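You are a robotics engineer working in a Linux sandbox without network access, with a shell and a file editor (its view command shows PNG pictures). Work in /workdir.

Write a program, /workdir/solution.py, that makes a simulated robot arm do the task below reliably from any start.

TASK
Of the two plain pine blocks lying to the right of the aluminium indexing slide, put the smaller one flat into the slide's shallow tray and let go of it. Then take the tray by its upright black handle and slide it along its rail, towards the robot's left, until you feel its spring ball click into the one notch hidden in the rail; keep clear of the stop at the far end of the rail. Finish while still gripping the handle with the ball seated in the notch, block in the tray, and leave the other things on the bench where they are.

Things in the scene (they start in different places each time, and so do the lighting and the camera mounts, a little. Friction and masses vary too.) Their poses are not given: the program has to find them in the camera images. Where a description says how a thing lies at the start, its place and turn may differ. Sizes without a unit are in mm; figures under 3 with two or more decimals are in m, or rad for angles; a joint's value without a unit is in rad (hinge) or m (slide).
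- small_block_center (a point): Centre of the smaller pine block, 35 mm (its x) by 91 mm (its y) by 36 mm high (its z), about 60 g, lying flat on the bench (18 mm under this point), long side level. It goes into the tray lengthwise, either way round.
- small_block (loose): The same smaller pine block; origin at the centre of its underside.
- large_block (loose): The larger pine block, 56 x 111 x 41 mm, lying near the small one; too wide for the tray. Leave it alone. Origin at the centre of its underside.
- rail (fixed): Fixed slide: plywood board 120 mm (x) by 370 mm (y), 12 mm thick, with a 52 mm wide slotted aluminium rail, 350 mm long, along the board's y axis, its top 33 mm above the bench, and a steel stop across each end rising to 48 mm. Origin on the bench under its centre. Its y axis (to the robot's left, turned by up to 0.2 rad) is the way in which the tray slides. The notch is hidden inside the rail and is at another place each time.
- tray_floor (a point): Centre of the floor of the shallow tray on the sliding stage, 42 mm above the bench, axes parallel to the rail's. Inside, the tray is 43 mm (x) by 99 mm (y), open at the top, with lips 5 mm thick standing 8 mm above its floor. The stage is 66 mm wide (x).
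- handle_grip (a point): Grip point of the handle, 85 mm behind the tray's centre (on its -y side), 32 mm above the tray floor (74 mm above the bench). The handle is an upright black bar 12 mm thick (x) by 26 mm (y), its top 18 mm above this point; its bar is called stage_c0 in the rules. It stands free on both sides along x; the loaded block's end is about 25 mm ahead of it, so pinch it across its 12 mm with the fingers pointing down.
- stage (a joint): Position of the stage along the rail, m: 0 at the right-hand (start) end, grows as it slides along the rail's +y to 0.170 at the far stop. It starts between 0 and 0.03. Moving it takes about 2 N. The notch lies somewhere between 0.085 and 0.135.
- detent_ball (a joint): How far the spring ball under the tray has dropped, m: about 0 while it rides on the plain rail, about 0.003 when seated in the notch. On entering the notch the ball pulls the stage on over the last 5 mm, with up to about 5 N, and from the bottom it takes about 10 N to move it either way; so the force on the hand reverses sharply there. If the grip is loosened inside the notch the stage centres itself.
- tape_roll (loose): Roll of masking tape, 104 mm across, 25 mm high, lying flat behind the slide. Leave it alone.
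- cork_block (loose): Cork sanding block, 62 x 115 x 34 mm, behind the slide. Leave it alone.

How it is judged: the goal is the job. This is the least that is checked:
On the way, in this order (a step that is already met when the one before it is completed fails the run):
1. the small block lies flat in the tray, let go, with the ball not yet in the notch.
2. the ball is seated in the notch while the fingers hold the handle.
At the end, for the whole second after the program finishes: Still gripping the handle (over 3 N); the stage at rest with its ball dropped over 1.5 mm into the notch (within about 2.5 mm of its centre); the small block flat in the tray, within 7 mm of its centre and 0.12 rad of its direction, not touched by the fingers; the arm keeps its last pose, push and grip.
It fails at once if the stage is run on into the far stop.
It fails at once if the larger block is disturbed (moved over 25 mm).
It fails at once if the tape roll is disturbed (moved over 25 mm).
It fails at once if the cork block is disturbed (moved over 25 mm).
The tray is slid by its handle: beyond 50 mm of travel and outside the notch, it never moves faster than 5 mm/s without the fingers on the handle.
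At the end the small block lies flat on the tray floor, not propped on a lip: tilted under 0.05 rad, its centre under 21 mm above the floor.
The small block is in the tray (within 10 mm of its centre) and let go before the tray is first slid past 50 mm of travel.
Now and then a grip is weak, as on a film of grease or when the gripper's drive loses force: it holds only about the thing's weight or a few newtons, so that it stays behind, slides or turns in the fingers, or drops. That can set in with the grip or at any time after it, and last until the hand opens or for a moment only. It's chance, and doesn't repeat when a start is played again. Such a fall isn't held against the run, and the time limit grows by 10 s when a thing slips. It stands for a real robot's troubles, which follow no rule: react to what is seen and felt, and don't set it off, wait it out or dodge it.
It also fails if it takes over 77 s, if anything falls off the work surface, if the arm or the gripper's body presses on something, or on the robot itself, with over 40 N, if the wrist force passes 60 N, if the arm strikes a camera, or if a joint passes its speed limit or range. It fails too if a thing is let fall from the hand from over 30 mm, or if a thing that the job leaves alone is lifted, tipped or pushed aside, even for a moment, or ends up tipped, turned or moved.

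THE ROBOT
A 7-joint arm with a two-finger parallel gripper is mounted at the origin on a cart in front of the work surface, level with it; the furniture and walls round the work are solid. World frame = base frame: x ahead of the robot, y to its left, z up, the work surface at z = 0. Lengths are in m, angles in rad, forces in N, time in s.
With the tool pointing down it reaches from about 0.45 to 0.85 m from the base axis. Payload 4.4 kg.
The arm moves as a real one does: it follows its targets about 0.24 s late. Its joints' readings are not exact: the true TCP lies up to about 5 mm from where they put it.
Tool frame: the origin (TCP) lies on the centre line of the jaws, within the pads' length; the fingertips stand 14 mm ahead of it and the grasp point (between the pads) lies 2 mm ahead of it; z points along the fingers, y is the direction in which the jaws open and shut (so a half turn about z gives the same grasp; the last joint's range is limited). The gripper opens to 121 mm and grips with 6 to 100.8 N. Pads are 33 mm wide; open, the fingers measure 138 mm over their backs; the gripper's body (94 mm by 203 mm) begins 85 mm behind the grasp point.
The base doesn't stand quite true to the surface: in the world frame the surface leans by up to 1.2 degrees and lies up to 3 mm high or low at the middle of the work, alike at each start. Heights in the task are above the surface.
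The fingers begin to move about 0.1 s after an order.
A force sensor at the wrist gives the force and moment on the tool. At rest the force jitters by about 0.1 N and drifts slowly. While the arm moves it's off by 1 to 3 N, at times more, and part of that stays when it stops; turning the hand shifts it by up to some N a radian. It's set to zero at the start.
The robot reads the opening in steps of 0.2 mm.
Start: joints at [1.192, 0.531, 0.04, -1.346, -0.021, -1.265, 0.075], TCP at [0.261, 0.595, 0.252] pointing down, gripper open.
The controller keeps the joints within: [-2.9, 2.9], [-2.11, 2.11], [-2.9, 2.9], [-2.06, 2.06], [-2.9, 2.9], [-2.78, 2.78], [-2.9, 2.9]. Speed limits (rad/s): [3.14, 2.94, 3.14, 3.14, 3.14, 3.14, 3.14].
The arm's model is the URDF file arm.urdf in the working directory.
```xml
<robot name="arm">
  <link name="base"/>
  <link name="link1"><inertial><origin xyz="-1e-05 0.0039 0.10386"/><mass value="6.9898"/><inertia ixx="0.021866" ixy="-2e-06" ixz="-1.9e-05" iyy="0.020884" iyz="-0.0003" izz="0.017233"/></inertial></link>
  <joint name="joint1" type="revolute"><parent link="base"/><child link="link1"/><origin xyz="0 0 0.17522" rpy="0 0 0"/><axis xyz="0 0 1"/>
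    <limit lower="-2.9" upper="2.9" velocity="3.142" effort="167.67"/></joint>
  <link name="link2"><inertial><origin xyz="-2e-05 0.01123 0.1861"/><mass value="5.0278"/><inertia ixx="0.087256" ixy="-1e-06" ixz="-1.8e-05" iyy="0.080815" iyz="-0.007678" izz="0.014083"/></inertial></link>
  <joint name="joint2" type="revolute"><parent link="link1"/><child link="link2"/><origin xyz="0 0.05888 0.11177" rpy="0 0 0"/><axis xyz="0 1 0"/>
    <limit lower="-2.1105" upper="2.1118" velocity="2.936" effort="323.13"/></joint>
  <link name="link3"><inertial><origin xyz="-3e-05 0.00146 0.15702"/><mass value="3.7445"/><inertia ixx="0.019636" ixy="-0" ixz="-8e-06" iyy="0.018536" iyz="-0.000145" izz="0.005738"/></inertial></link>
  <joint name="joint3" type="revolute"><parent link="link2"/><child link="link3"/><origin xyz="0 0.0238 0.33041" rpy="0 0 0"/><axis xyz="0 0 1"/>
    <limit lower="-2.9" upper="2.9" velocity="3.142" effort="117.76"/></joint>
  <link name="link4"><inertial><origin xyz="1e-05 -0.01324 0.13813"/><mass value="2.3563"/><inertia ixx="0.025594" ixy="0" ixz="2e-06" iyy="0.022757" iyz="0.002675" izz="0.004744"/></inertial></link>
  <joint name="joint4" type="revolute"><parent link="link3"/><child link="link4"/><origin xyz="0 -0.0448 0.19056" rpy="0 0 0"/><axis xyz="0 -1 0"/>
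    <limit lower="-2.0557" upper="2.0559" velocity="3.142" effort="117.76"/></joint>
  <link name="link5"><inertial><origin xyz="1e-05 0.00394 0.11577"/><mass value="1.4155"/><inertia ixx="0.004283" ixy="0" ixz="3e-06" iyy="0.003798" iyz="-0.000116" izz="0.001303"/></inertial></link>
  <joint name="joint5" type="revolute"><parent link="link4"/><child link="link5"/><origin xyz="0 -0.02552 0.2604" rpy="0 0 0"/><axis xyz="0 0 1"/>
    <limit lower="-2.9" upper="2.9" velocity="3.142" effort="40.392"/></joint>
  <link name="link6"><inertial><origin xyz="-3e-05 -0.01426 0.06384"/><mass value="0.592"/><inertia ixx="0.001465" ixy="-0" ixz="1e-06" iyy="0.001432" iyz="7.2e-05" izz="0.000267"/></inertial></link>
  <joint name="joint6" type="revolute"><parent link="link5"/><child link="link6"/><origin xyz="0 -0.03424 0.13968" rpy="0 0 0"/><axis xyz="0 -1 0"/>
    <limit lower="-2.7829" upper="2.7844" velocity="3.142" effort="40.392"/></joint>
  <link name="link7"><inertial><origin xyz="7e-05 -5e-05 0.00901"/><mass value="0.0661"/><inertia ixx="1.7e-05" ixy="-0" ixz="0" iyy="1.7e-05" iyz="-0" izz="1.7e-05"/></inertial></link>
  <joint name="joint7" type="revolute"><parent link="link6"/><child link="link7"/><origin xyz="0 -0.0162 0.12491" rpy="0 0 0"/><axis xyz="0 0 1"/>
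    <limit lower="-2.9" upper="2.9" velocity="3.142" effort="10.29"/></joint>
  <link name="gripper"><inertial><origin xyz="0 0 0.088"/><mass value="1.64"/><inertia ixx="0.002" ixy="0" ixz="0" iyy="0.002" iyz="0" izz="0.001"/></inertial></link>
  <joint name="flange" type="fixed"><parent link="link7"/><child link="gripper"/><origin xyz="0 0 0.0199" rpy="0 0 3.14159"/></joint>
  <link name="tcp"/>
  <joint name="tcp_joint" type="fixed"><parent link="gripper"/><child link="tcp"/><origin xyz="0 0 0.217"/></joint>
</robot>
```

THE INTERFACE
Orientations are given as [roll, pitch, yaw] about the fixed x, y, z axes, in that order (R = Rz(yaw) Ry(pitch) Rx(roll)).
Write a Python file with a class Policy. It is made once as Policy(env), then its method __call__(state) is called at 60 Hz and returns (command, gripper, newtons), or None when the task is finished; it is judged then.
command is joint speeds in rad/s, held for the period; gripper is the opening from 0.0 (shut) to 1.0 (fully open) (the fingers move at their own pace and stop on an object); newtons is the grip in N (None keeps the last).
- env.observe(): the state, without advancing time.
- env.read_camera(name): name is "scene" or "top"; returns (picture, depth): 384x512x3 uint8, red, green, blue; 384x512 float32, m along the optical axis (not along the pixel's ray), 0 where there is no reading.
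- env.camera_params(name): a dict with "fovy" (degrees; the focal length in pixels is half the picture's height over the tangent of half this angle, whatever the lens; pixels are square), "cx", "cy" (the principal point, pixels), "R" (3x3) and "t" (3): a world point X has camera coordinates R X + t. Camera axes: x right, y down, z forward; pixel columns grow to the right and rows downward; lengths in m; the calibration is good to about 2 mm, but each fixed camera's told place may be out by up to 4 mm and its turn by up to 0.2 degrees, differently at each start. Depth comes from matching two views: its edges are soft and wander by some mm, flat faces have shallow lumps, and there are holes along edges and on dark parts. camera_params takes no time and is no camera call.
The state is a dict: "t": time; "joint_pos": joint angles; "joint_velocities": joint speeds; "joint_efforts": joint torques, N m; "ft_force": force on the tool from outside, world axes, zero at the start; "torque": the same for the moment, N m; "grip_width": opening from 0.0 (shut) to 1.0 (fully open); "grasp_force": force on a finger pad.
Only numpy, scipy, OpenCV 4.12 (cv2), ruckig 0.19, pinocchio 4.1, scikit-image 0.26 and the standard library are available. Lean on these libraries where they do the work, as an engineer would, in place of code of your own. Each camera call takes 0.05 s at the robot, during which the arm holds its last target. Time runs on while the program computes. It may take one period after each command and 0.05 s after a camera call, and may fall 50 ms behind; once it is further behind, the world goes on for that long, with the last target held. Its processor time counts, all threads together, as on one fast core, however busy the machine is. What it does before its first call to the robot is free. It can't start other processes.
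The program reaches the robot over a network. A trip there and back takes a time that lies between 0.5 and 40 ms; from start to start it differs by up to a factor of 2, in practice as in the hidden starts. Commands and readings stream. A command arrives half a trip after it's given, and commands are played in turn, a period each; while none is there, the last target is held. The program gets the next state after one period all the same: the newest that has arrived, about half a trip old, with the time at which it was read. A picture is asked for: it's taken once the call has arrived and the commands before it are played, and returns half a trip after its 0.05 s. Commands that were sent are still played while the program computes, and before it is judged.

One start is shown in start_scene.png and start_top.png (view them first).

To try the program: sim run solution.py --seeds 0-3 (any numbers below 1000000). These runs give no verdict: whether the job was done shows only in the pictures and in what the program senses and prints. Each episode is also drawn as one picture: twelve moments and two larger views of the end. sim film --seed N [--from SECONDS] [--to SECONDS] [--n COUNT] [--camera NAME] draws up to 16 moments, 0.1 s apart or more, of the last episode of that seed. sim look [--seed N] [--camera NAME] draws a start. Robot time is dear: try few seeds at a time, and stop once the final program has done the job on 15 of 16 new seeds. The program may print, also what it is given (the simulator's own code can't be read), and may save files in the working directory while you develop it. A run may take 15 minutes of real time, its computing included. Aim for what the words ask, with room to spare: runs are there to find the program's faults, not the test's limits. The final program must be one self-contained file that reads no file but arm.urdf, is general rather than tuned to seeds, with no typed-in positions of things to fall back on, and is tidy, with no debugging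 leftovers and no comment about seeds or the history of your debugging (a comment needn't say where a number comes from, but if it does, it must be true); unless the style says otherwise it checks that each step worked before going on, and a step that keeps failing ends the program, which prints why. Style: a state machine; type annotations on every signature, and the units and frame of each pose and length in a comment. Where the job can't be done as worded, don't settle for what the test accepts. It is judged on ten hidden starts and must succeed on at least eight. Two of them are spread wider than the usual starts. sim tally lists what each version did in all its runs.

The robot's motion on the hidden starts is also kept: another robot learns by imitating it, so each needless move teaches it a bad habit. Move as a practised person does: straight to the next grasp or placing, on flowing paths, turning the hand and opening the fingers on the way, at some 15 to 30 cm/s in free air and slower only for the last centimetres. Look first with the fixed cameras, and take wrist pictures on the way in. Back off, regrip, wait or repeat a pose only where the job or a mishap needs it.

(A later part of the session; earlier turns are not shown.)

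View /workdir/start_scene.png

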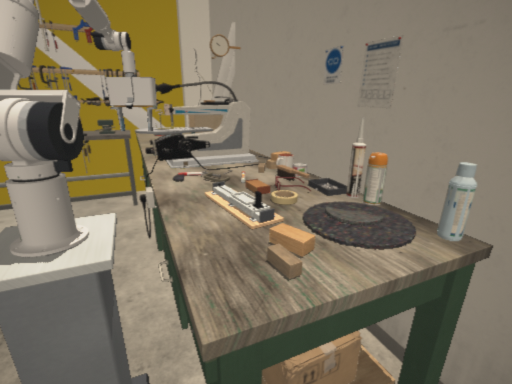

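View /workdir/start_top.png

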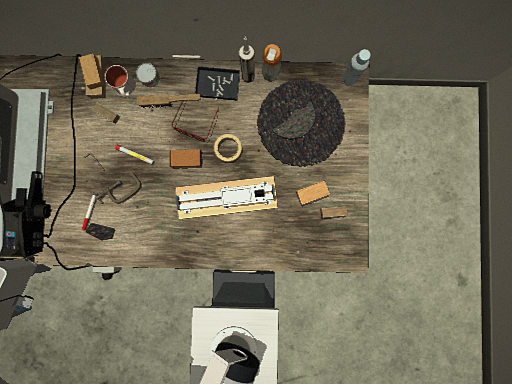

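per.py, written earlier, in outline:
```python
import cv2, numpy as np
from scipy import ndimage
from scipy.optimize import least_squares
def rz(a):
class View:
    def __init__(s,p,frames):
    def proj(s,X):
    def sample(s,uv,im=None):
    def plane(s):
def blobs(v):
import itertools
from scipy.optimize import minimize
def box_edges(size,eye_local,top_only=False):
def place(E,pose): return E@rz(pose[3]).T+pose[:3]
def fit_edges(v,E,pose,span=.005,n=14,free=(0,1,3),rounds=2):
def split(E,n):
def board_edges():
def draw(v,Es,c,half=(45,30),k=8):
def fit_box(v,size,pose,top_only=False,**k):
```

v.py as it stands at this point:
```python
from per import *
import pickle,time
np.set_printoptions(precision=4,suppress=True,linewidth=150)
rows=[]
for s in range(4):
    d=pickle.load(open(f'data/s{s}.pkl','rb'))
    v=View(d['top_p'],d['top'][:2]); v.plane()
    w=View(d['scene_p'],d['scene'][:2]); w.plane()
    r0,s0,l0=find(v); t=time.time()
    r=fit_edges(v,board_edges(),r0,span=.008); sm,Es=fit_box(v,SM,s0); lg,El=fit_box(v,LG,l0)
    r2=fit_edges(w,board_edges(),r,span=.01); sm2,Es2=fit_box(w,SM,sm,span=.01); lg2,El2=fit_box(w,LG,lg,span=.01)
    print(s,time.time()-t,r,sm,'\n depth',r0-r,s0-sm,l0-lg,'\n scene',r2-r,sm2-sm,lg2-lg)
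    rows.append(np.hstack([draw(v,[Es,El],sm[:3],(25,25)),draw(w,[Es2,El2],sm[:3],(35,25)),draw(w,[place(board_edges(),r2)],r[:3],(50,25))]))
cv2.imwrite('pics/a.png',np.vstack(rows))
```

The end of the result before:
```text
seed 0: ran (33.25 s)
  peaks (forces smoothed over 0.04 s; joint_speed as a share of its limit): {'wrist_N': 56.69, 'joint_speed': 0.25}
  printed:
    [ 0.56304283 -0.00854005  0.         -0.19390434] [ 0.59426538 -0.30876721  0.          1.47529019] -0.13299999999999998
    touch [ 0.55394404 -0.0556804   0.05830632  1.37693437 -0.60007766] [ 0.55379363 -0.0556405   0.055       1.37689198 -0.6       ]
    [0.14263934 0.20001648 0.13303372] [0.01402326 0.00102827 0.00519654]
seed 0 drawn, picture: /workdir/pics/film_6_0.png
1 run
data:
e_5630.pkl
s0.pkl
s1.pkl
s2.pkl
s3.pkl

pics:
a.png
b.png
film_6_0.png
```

```bash
cd /workdir; cat > v.py <<'E'
import pickle,numpy as np,cv2
from per import *
d=pickle.load(open('data/e_5630.pkl','rb'))
T=[];S=[]
for p in d['pics'][1:]:
    T.append(cv2.putText(cv2.resize(p['top'][0][100:300,170:400],None,fx=2,fy=2,interpolation=cv2.INTER_CUBIC),p['tag'],(5,20),0,.7,(255,0,0),2))
    S.append(cv2.putText(cv2.resize(p['scene'][0][110:280,190:340],None,fx=3,fy=3,interpolation=cv2.INTER_CUBIC),p['tag'],(5,20),0,.7,(255,0,0),2))
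for n,L in (('a',T),('b',S)):
    while len(L)%4: L.append(L[0]*0)
    cv2.imwrite(f'pics/{n}.png',np.vstack([np.hstack(L[i:i+4]) for i in range(0,len(L),4)])[...,::-1])
E
python3 v.py; python3 -c "import matplotlib"
```

View /workdir/pics/film_6_0.png

View /workdir/pics/a.png

View /workdir/pics/b.png

```text
Traceback (most recent call last):
  File "<string>", line 1, in <module>
    import matplotlib
ModuleNotFoundError: No module named 'matplotlib'
```

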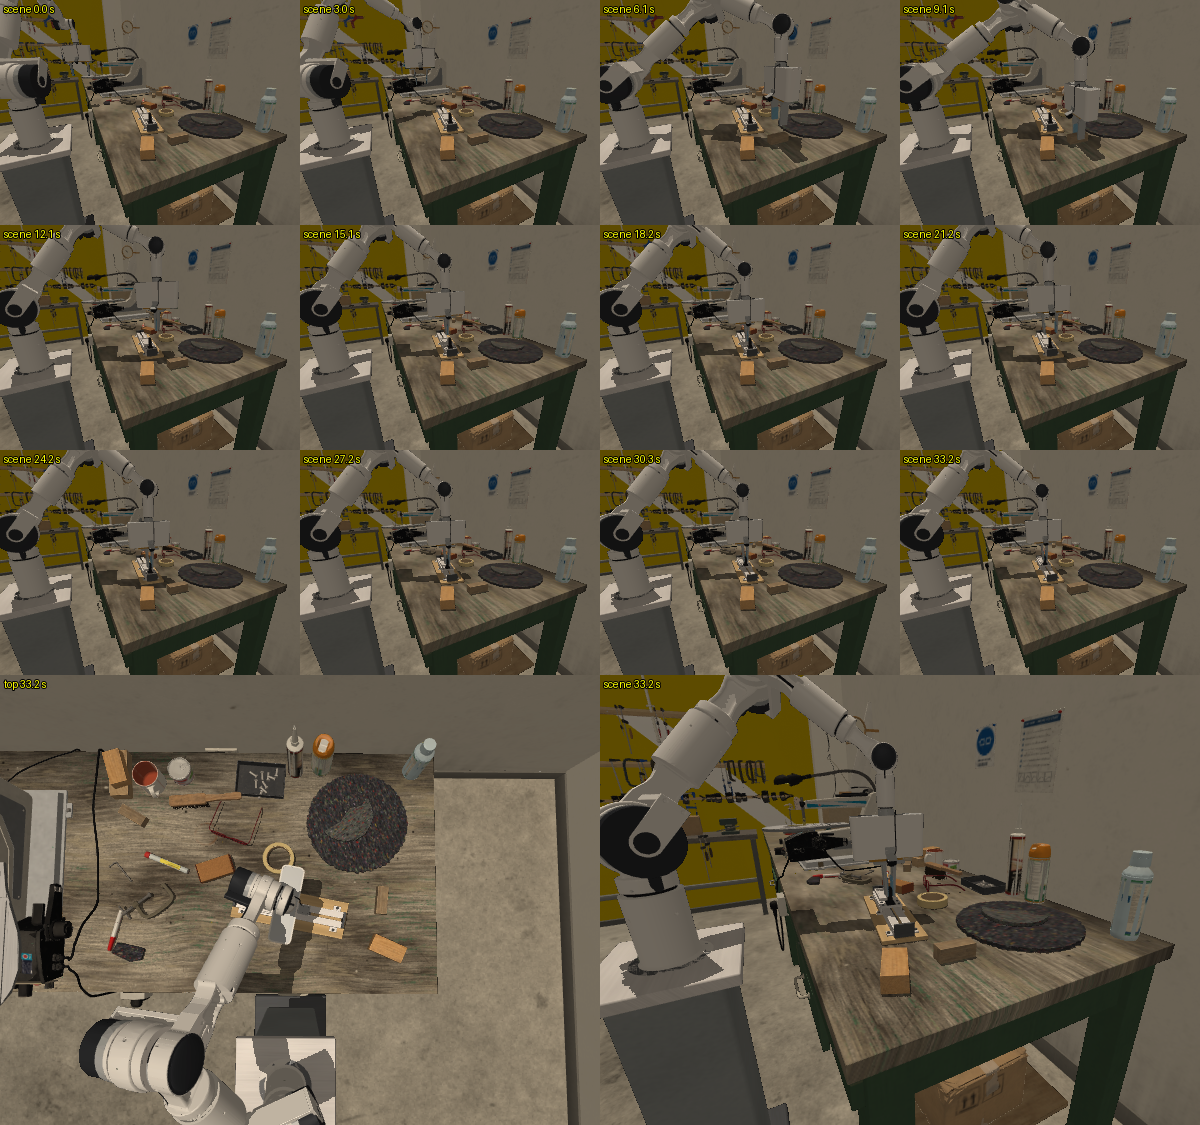

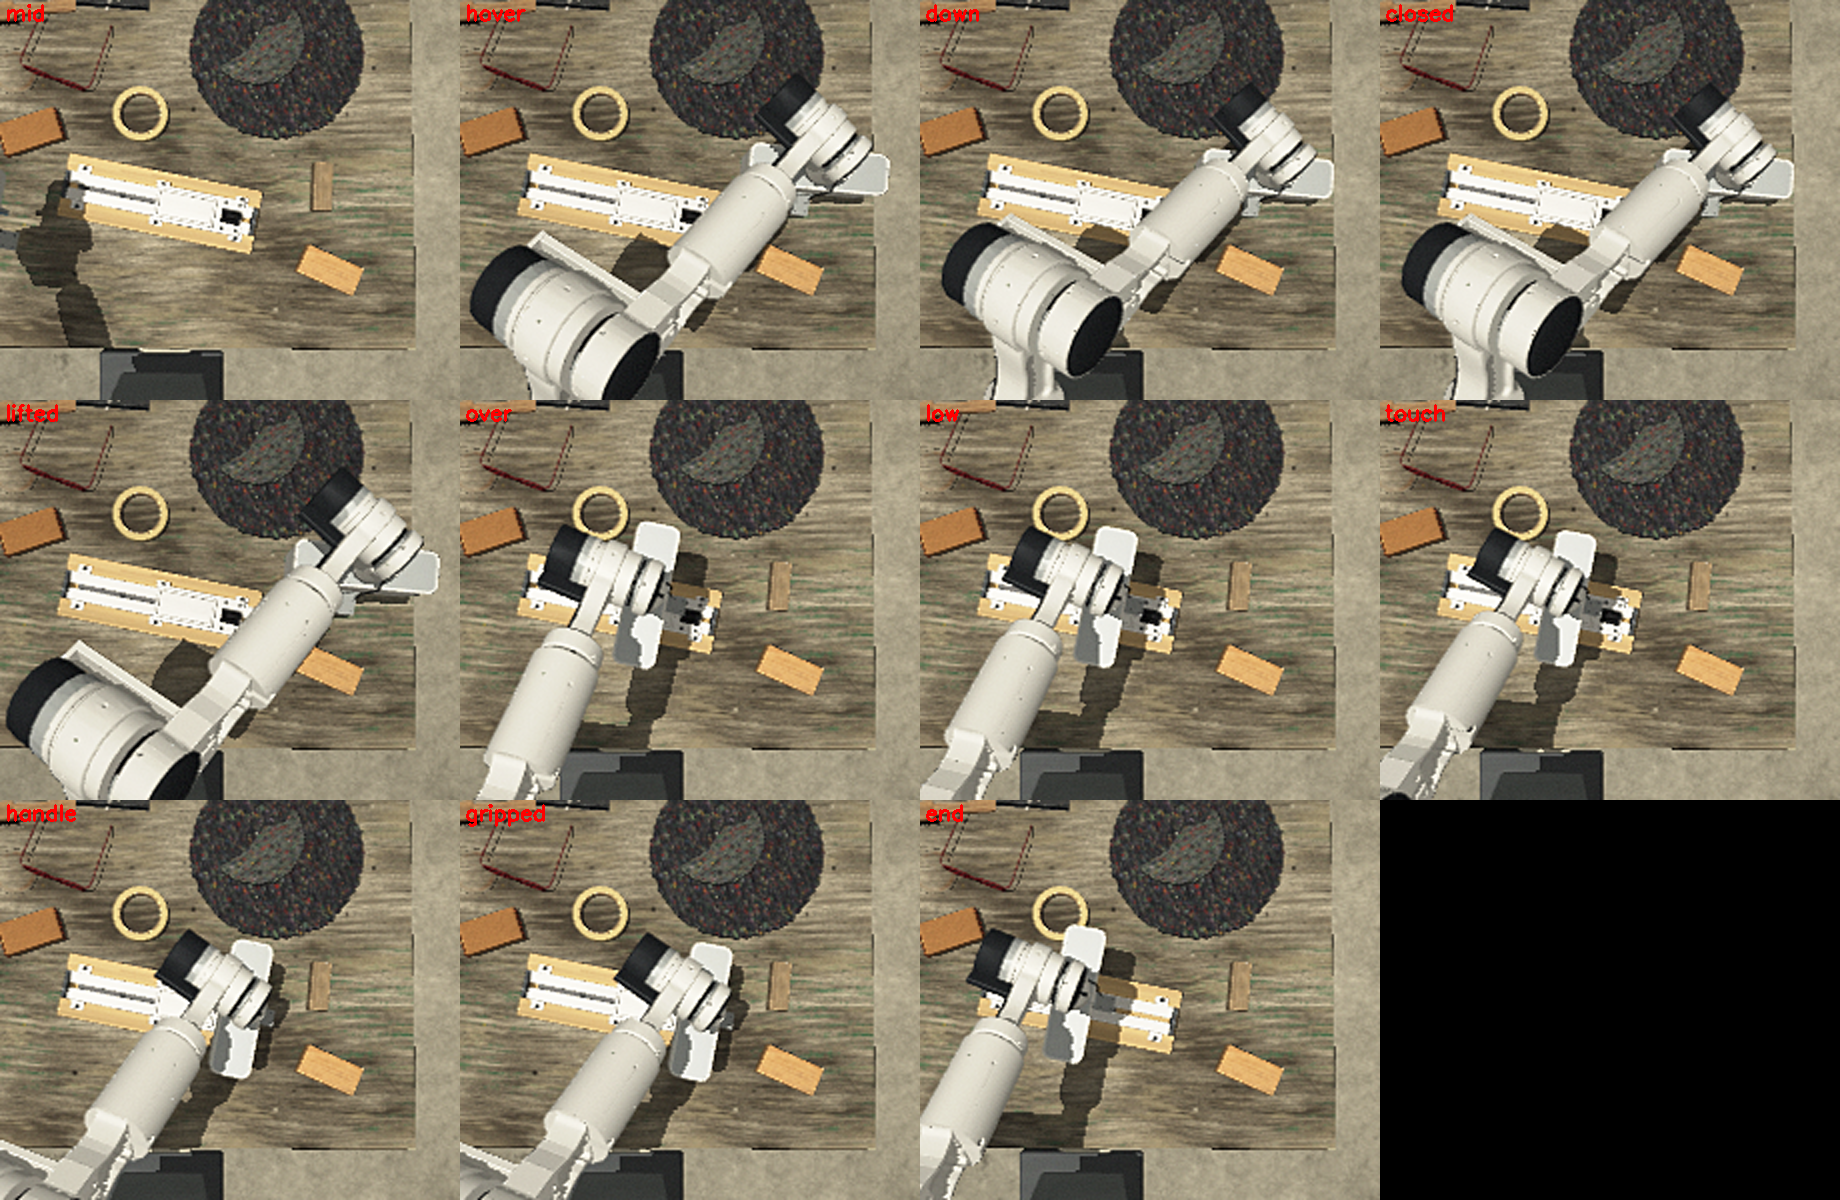

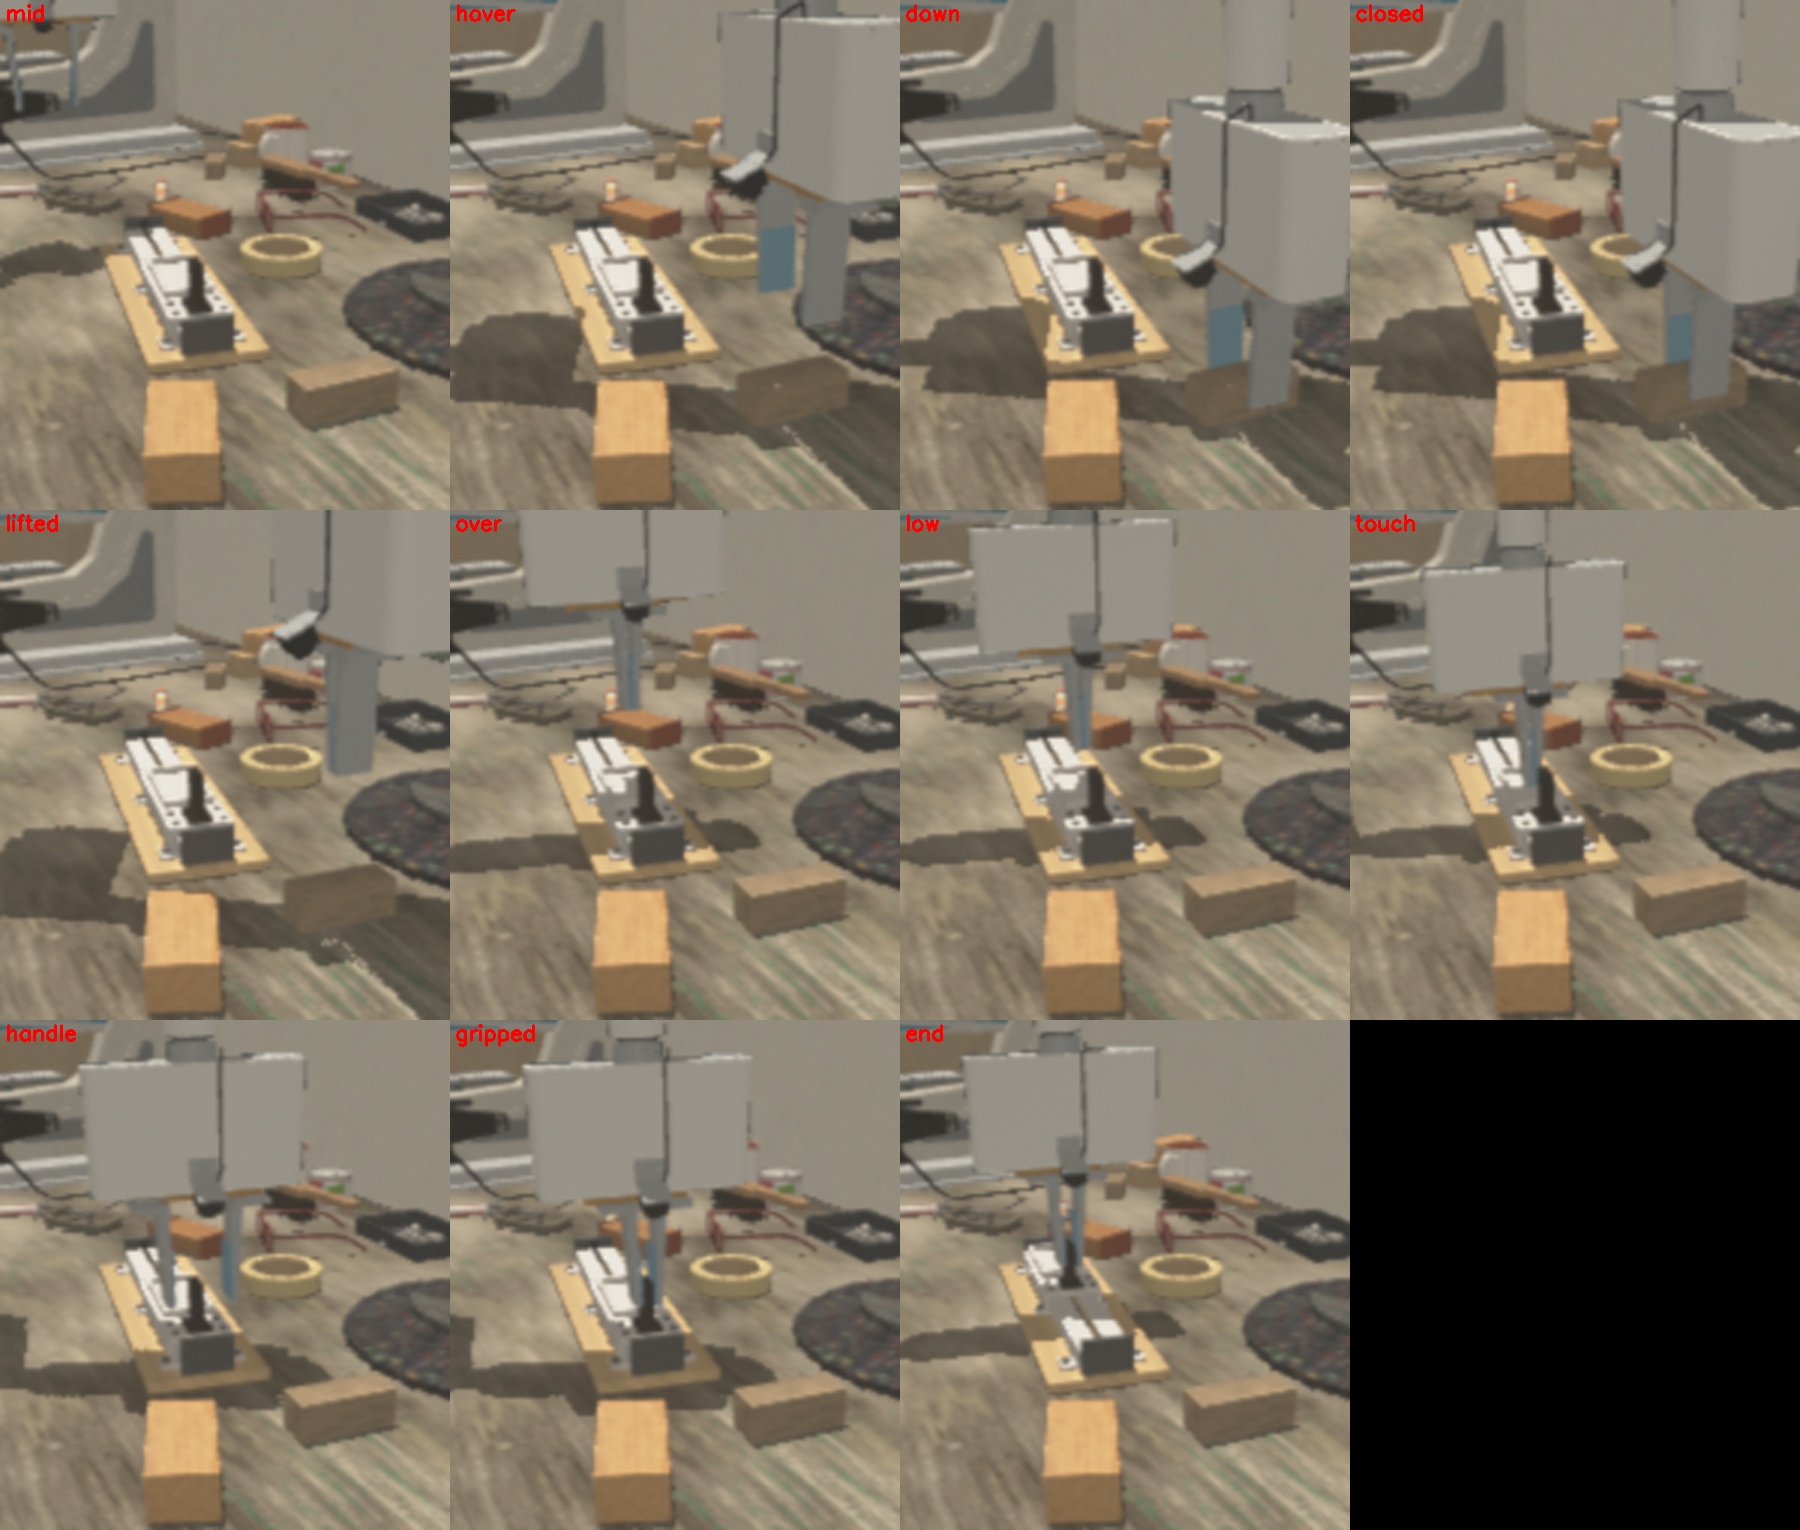

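```bash
cd /workdir; cat > plot.py <<'E'
import numpy as np,cv2
COL=[(0,0,220),(0,150,0),(220,0,0),(0,150,200),(150,0,150),(0,0,0)]
def plot(panels,fn,W=1500,H=230):
    ims=[]
    for title,t,Y in panels:
        Y=np.array(Y,float).reshape(len(t),-1); im=np.full((H,W,3),255,np.uint8); lo,hi=np.nanmin(Y),np.nanmax(Y); hi+=1e-9
        fx=lambda x:(70+(x-t[0])/(t[-1]-t[0])*(W-80)); fy=lambda y:(H-20-(y-lo)/(hi-lo)*(H-30))
        def ticks(a,b,n):
            st=10**np.floor(np.log10((b-a)/n)); st*=[k for k in (1,2,5,10) if (b-a)/(st*k)<=n][0]; return np.arange(np.ceil(a/st)*st,b,st)
        for y in ticks(lo,hi,8): cv2.line(im,(70,int(fy(y))),(W,int(fy(y))),(220,)*3); cv2.putText(im,'%.4g'%round(y,6),(2,int(fy(y))+4),0,.42,(0,0,0))
        for x in ticks(t[0],t[-1],25): cv2.line(im,(int(fx(x)),0),(int(fx(x)),H-20),(220,)*3); cv2.putText(im,'%.4g'%x,(int(fx(x))-10,H-5),0,.42,(0,0,0))
        for k in range(Y.shape[1]): cv2.polylines(im,[np.c_[fx(t),fy(Y[:,k])].astype(np.int32)],False,COL[k],1,cv2.LINE_AA)
        cv2.putText(im,title,(80,15),0,.5,(0,0,0)); ims.append(im)
    cv2.imwrite(fn,np.vstack(ims))
E
cat > v.py <<'E'
import pickle
from plot import *
from per import rz
d=pickle.load(open('data/e_5630.pkl','rb')); L=d['log']; R=rz(d['r'][3])
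for fn,a,b in (('a',0,40),('b',23,40)):
    l=[x for x in L if a<x['t']<b]; g=lambda k:np.array([x[k] for x in l]); t=g('t')
    plot([('F rail',t,np.clip(g('ft_force')@R,-60,60)),('Fy',t,np.clip(g('ft_force')@R,-15,15)[:,1]),('T',t,g('torque')@R),('width',t,g('grip_width')*121),('gf',t,g('grasp_force')),('x-xm',t,np.clip((g('x')-g('xm'))[:,:3]@R*1e3,-12,12)),('y',t,((g('xm')[:,:3]-d['r'][:3])@R)[:,1]*1e3),('z',t,g('xm')[:,2]*1e3)],f'pics/{fn}.png')
print(np.unique(np.round(np.diff([x['t'] for x in L]),3),return_counts=True))
E
python3 v.py
```

View /workdir/pics/a.png

View /workdir/pics/b.png

```text
(array([0.017, 0.15 , 0.158]), array([1807,    5,    5]))
```

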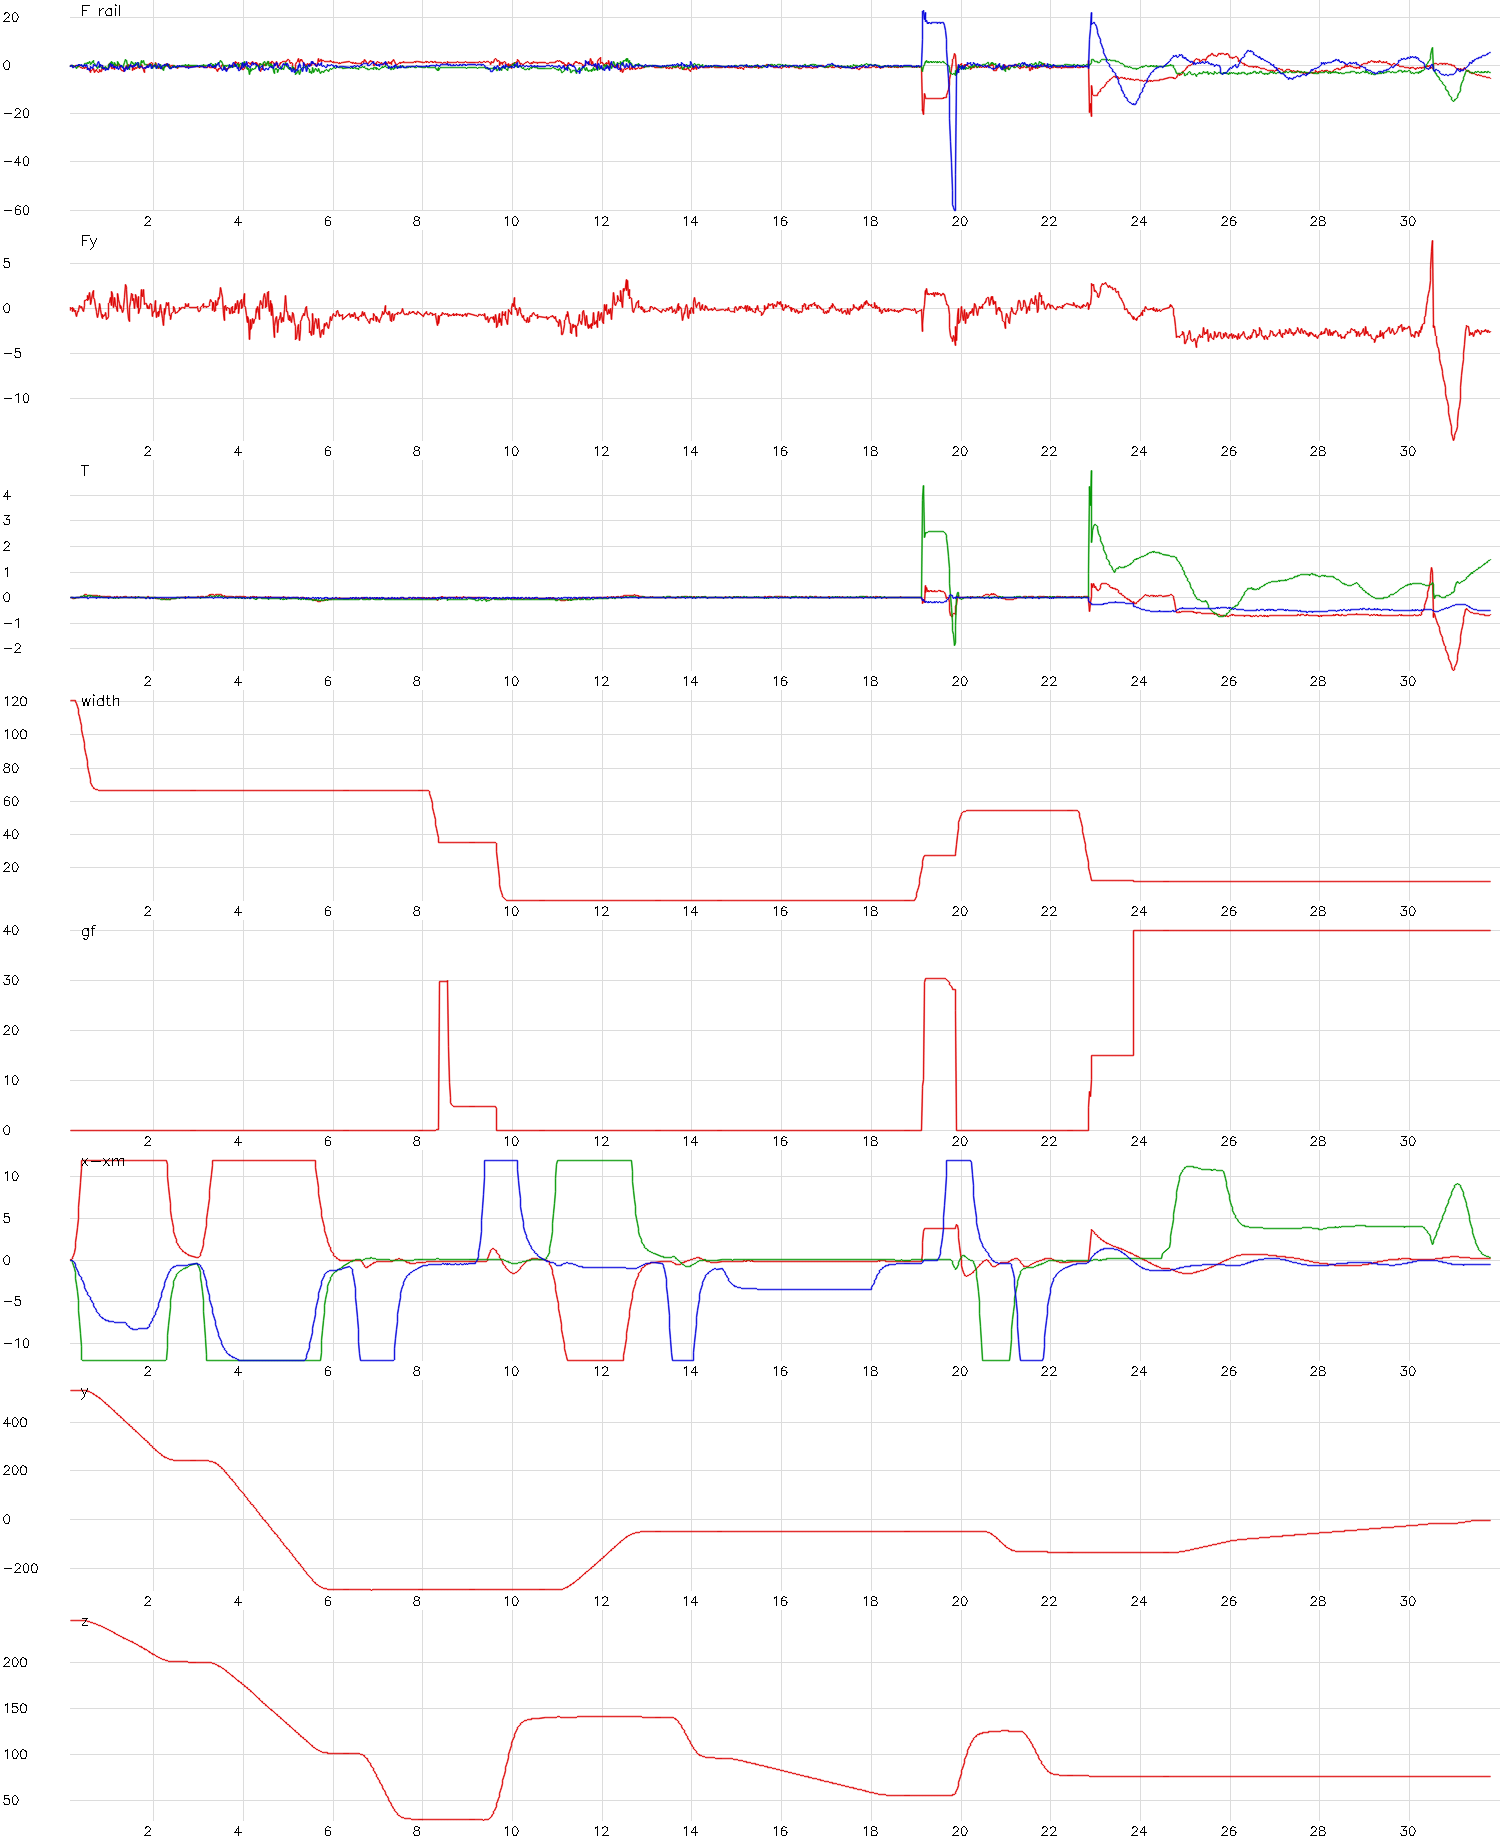

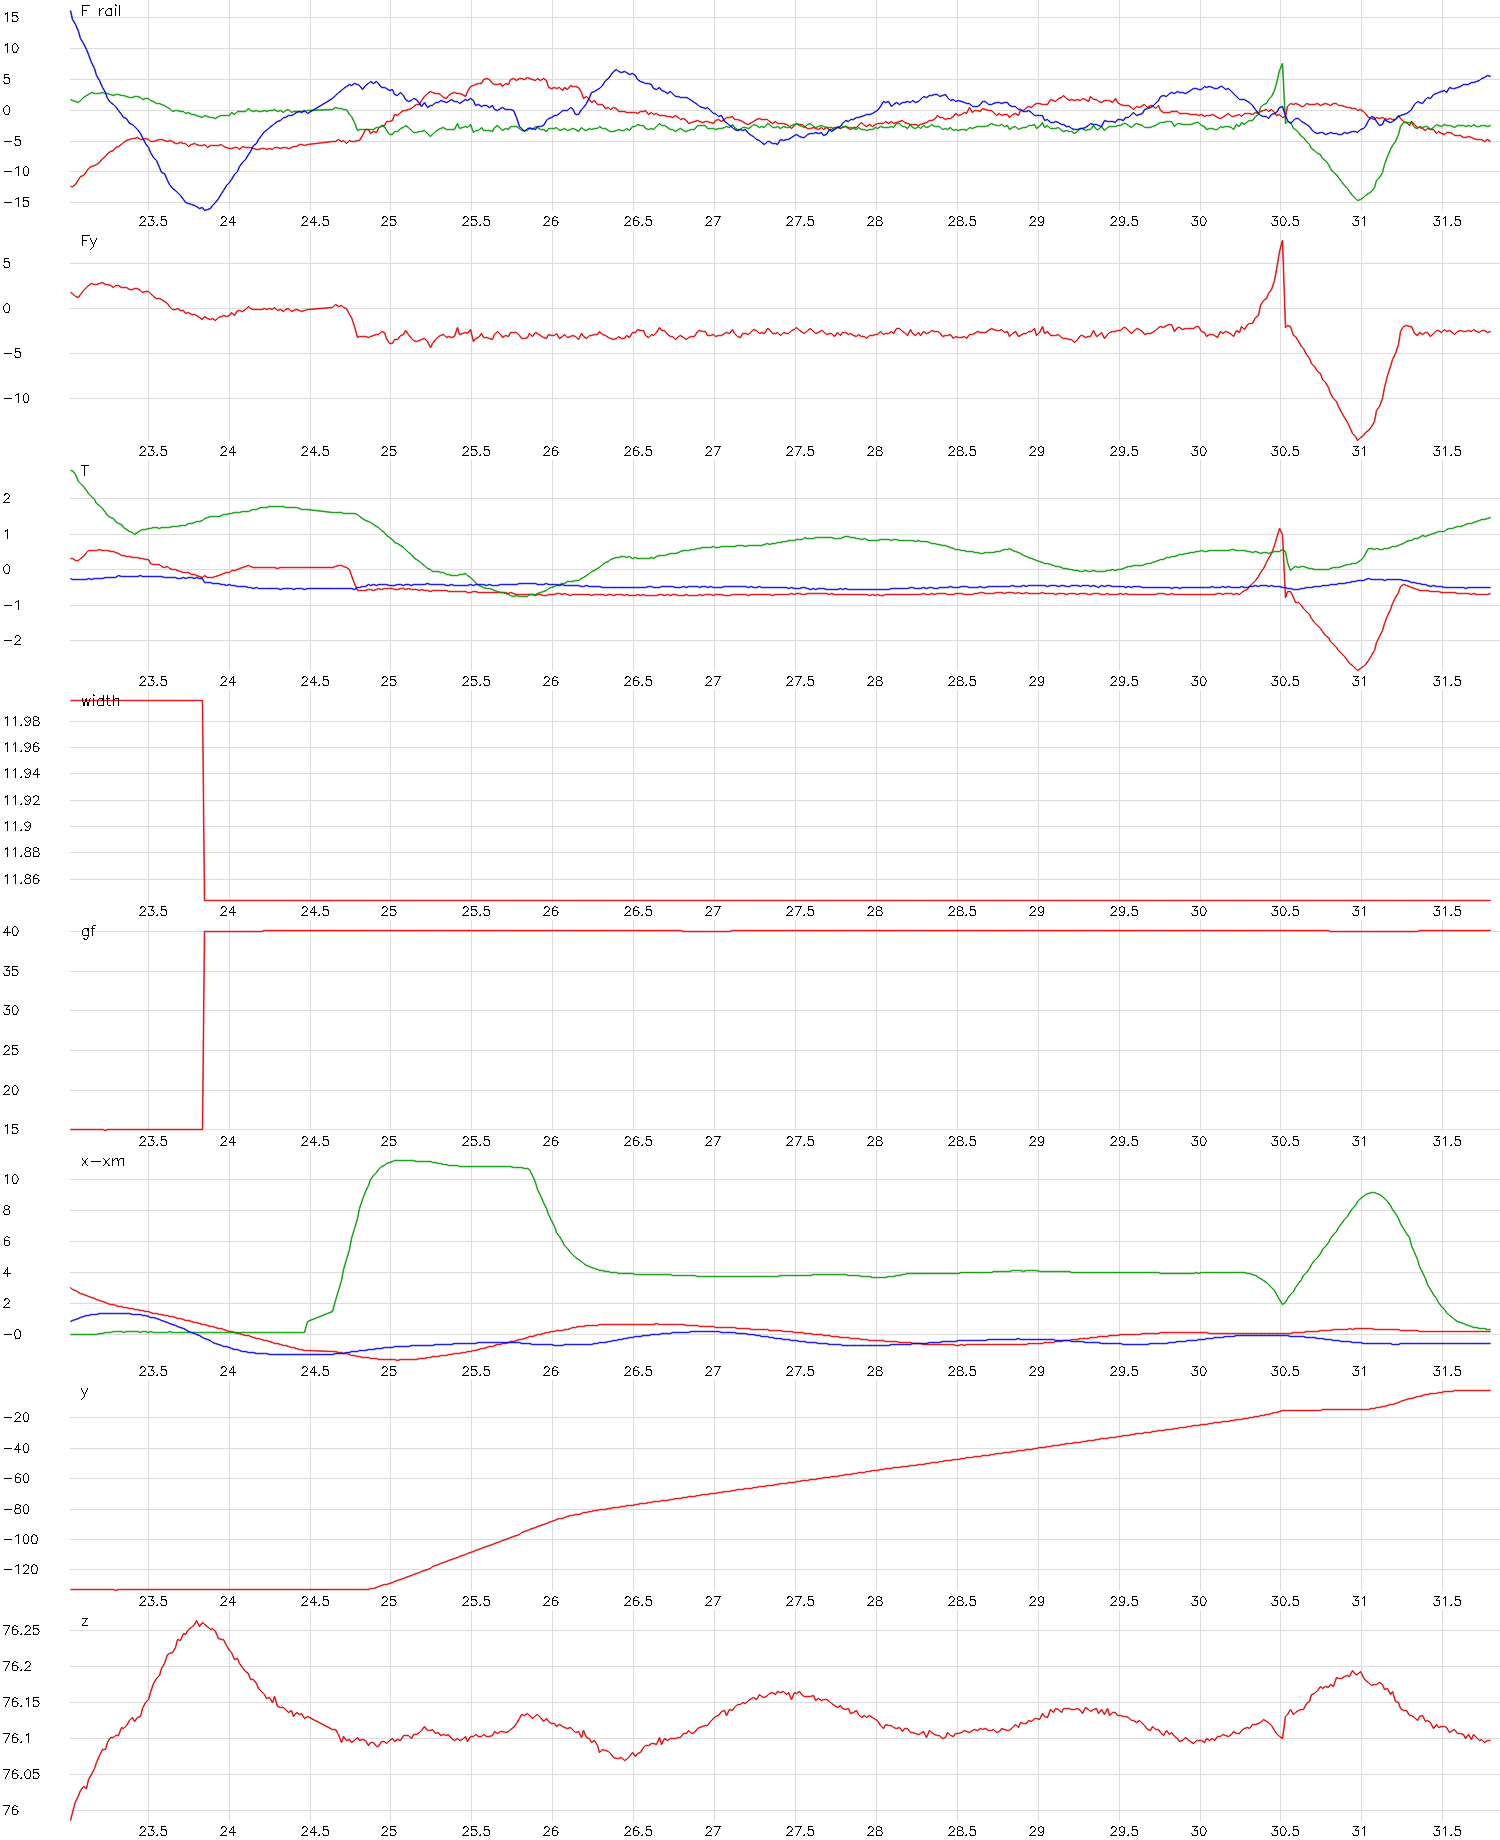

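```bash
cd /workdir; cat > v.py <<'E'
import pickle,numpy as np,cv2,pinocchio as pin
from per import *
m=pin.buildModelFromUrdf('arm.urdf'); D=m.createData(); f=m.getFrameId('tcp')
def fk(q):
    pin.framesForwardKinematics(m,D,q); return D.oMf[f].copy()
d=pickle.load(open('data/e_5630.pkl','rb'))
T=[];S=[]
for p in d['pics']:
    if p['tag'] not in('hover','closed','over','low','handle','end'): continue
    M=fk(p['st']['joint_pos']); v=View(d['P']['top'],[p['top']]); w=View(d['P']['scene'],[p['scene']])
    L=(v.P-M.translation)@M.rotation
    k=(abs(L[...,0])<.02)&(abs(abs(L[...,1])-.08)<.012)&(L[...,2]<-.1)&(L[...,2]>-.25)
    zt=np.median(L[k][:,2]); 
    L2=(w.P-M.translation)@M.rotation; k2=(abs(L2[...,0])<.06)&(abs(abs(L2[...,1])-.06)<.02)&(L2[...,2]<-.1)&(L2[...,2]>-.17)
    print(p['tag'],zt,k.sum(),np.median(L2[k2][:,0]))
    a,b=np.mgrid[-.07:.07:.0005,-.13:.13:.0005]
    X=np.stack([a,b,a*0+zt],-1)@M.rotation.T+M.translation
    im=v.sample(v.proj(X)).astype(np.uint8); 
    for x in (-.03,.03): im[int((x+.07)/.0005),::4]=(255,0,0)
    for y in (-.1015,.1015): im[::4,int((y+.13)/.0005)]=(255,0,0)
    T.append(im)
    a,b=np.mgrid[-.22:.03:.0005,-.13:.13:.0005]
    X=np.stack([a*0-.033,b,a],-1)@M.rotation.T+M.translation
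    im=w.sample(w.proj(X)).astype(np.uint8)
    for x in (-.083,-.19): im[int((x+.22)/.0005),::4]=(255,0,0)
    for y in (-.1015,.1015): im[::4,int((y+.13)/.0005)]=(255,0,0)
    S.append(im)
cv2.imwrite('pics/a.png',np.vstack([np.hstack(T[:3]),np.hstack(T[3:]),np.hstack(S[:3]),np.hstack(S[3:])])[...,::-1])
E
python3 v.py
```

View /workdir/pics/a.png

```text
hover -0.21904519110378262 133 -0.02674499721526139
closed -0.21926209345539233 86 -0.027655196727364936
over -0.21976739425045722 238 -0.027563471598736827
low -0.21919796077928166 220 -0.028161271521548775
handle -0.22006214388304945 207 -0.028911139687365837
end -0.21980011888527326 219 -0.027350288068984038
```

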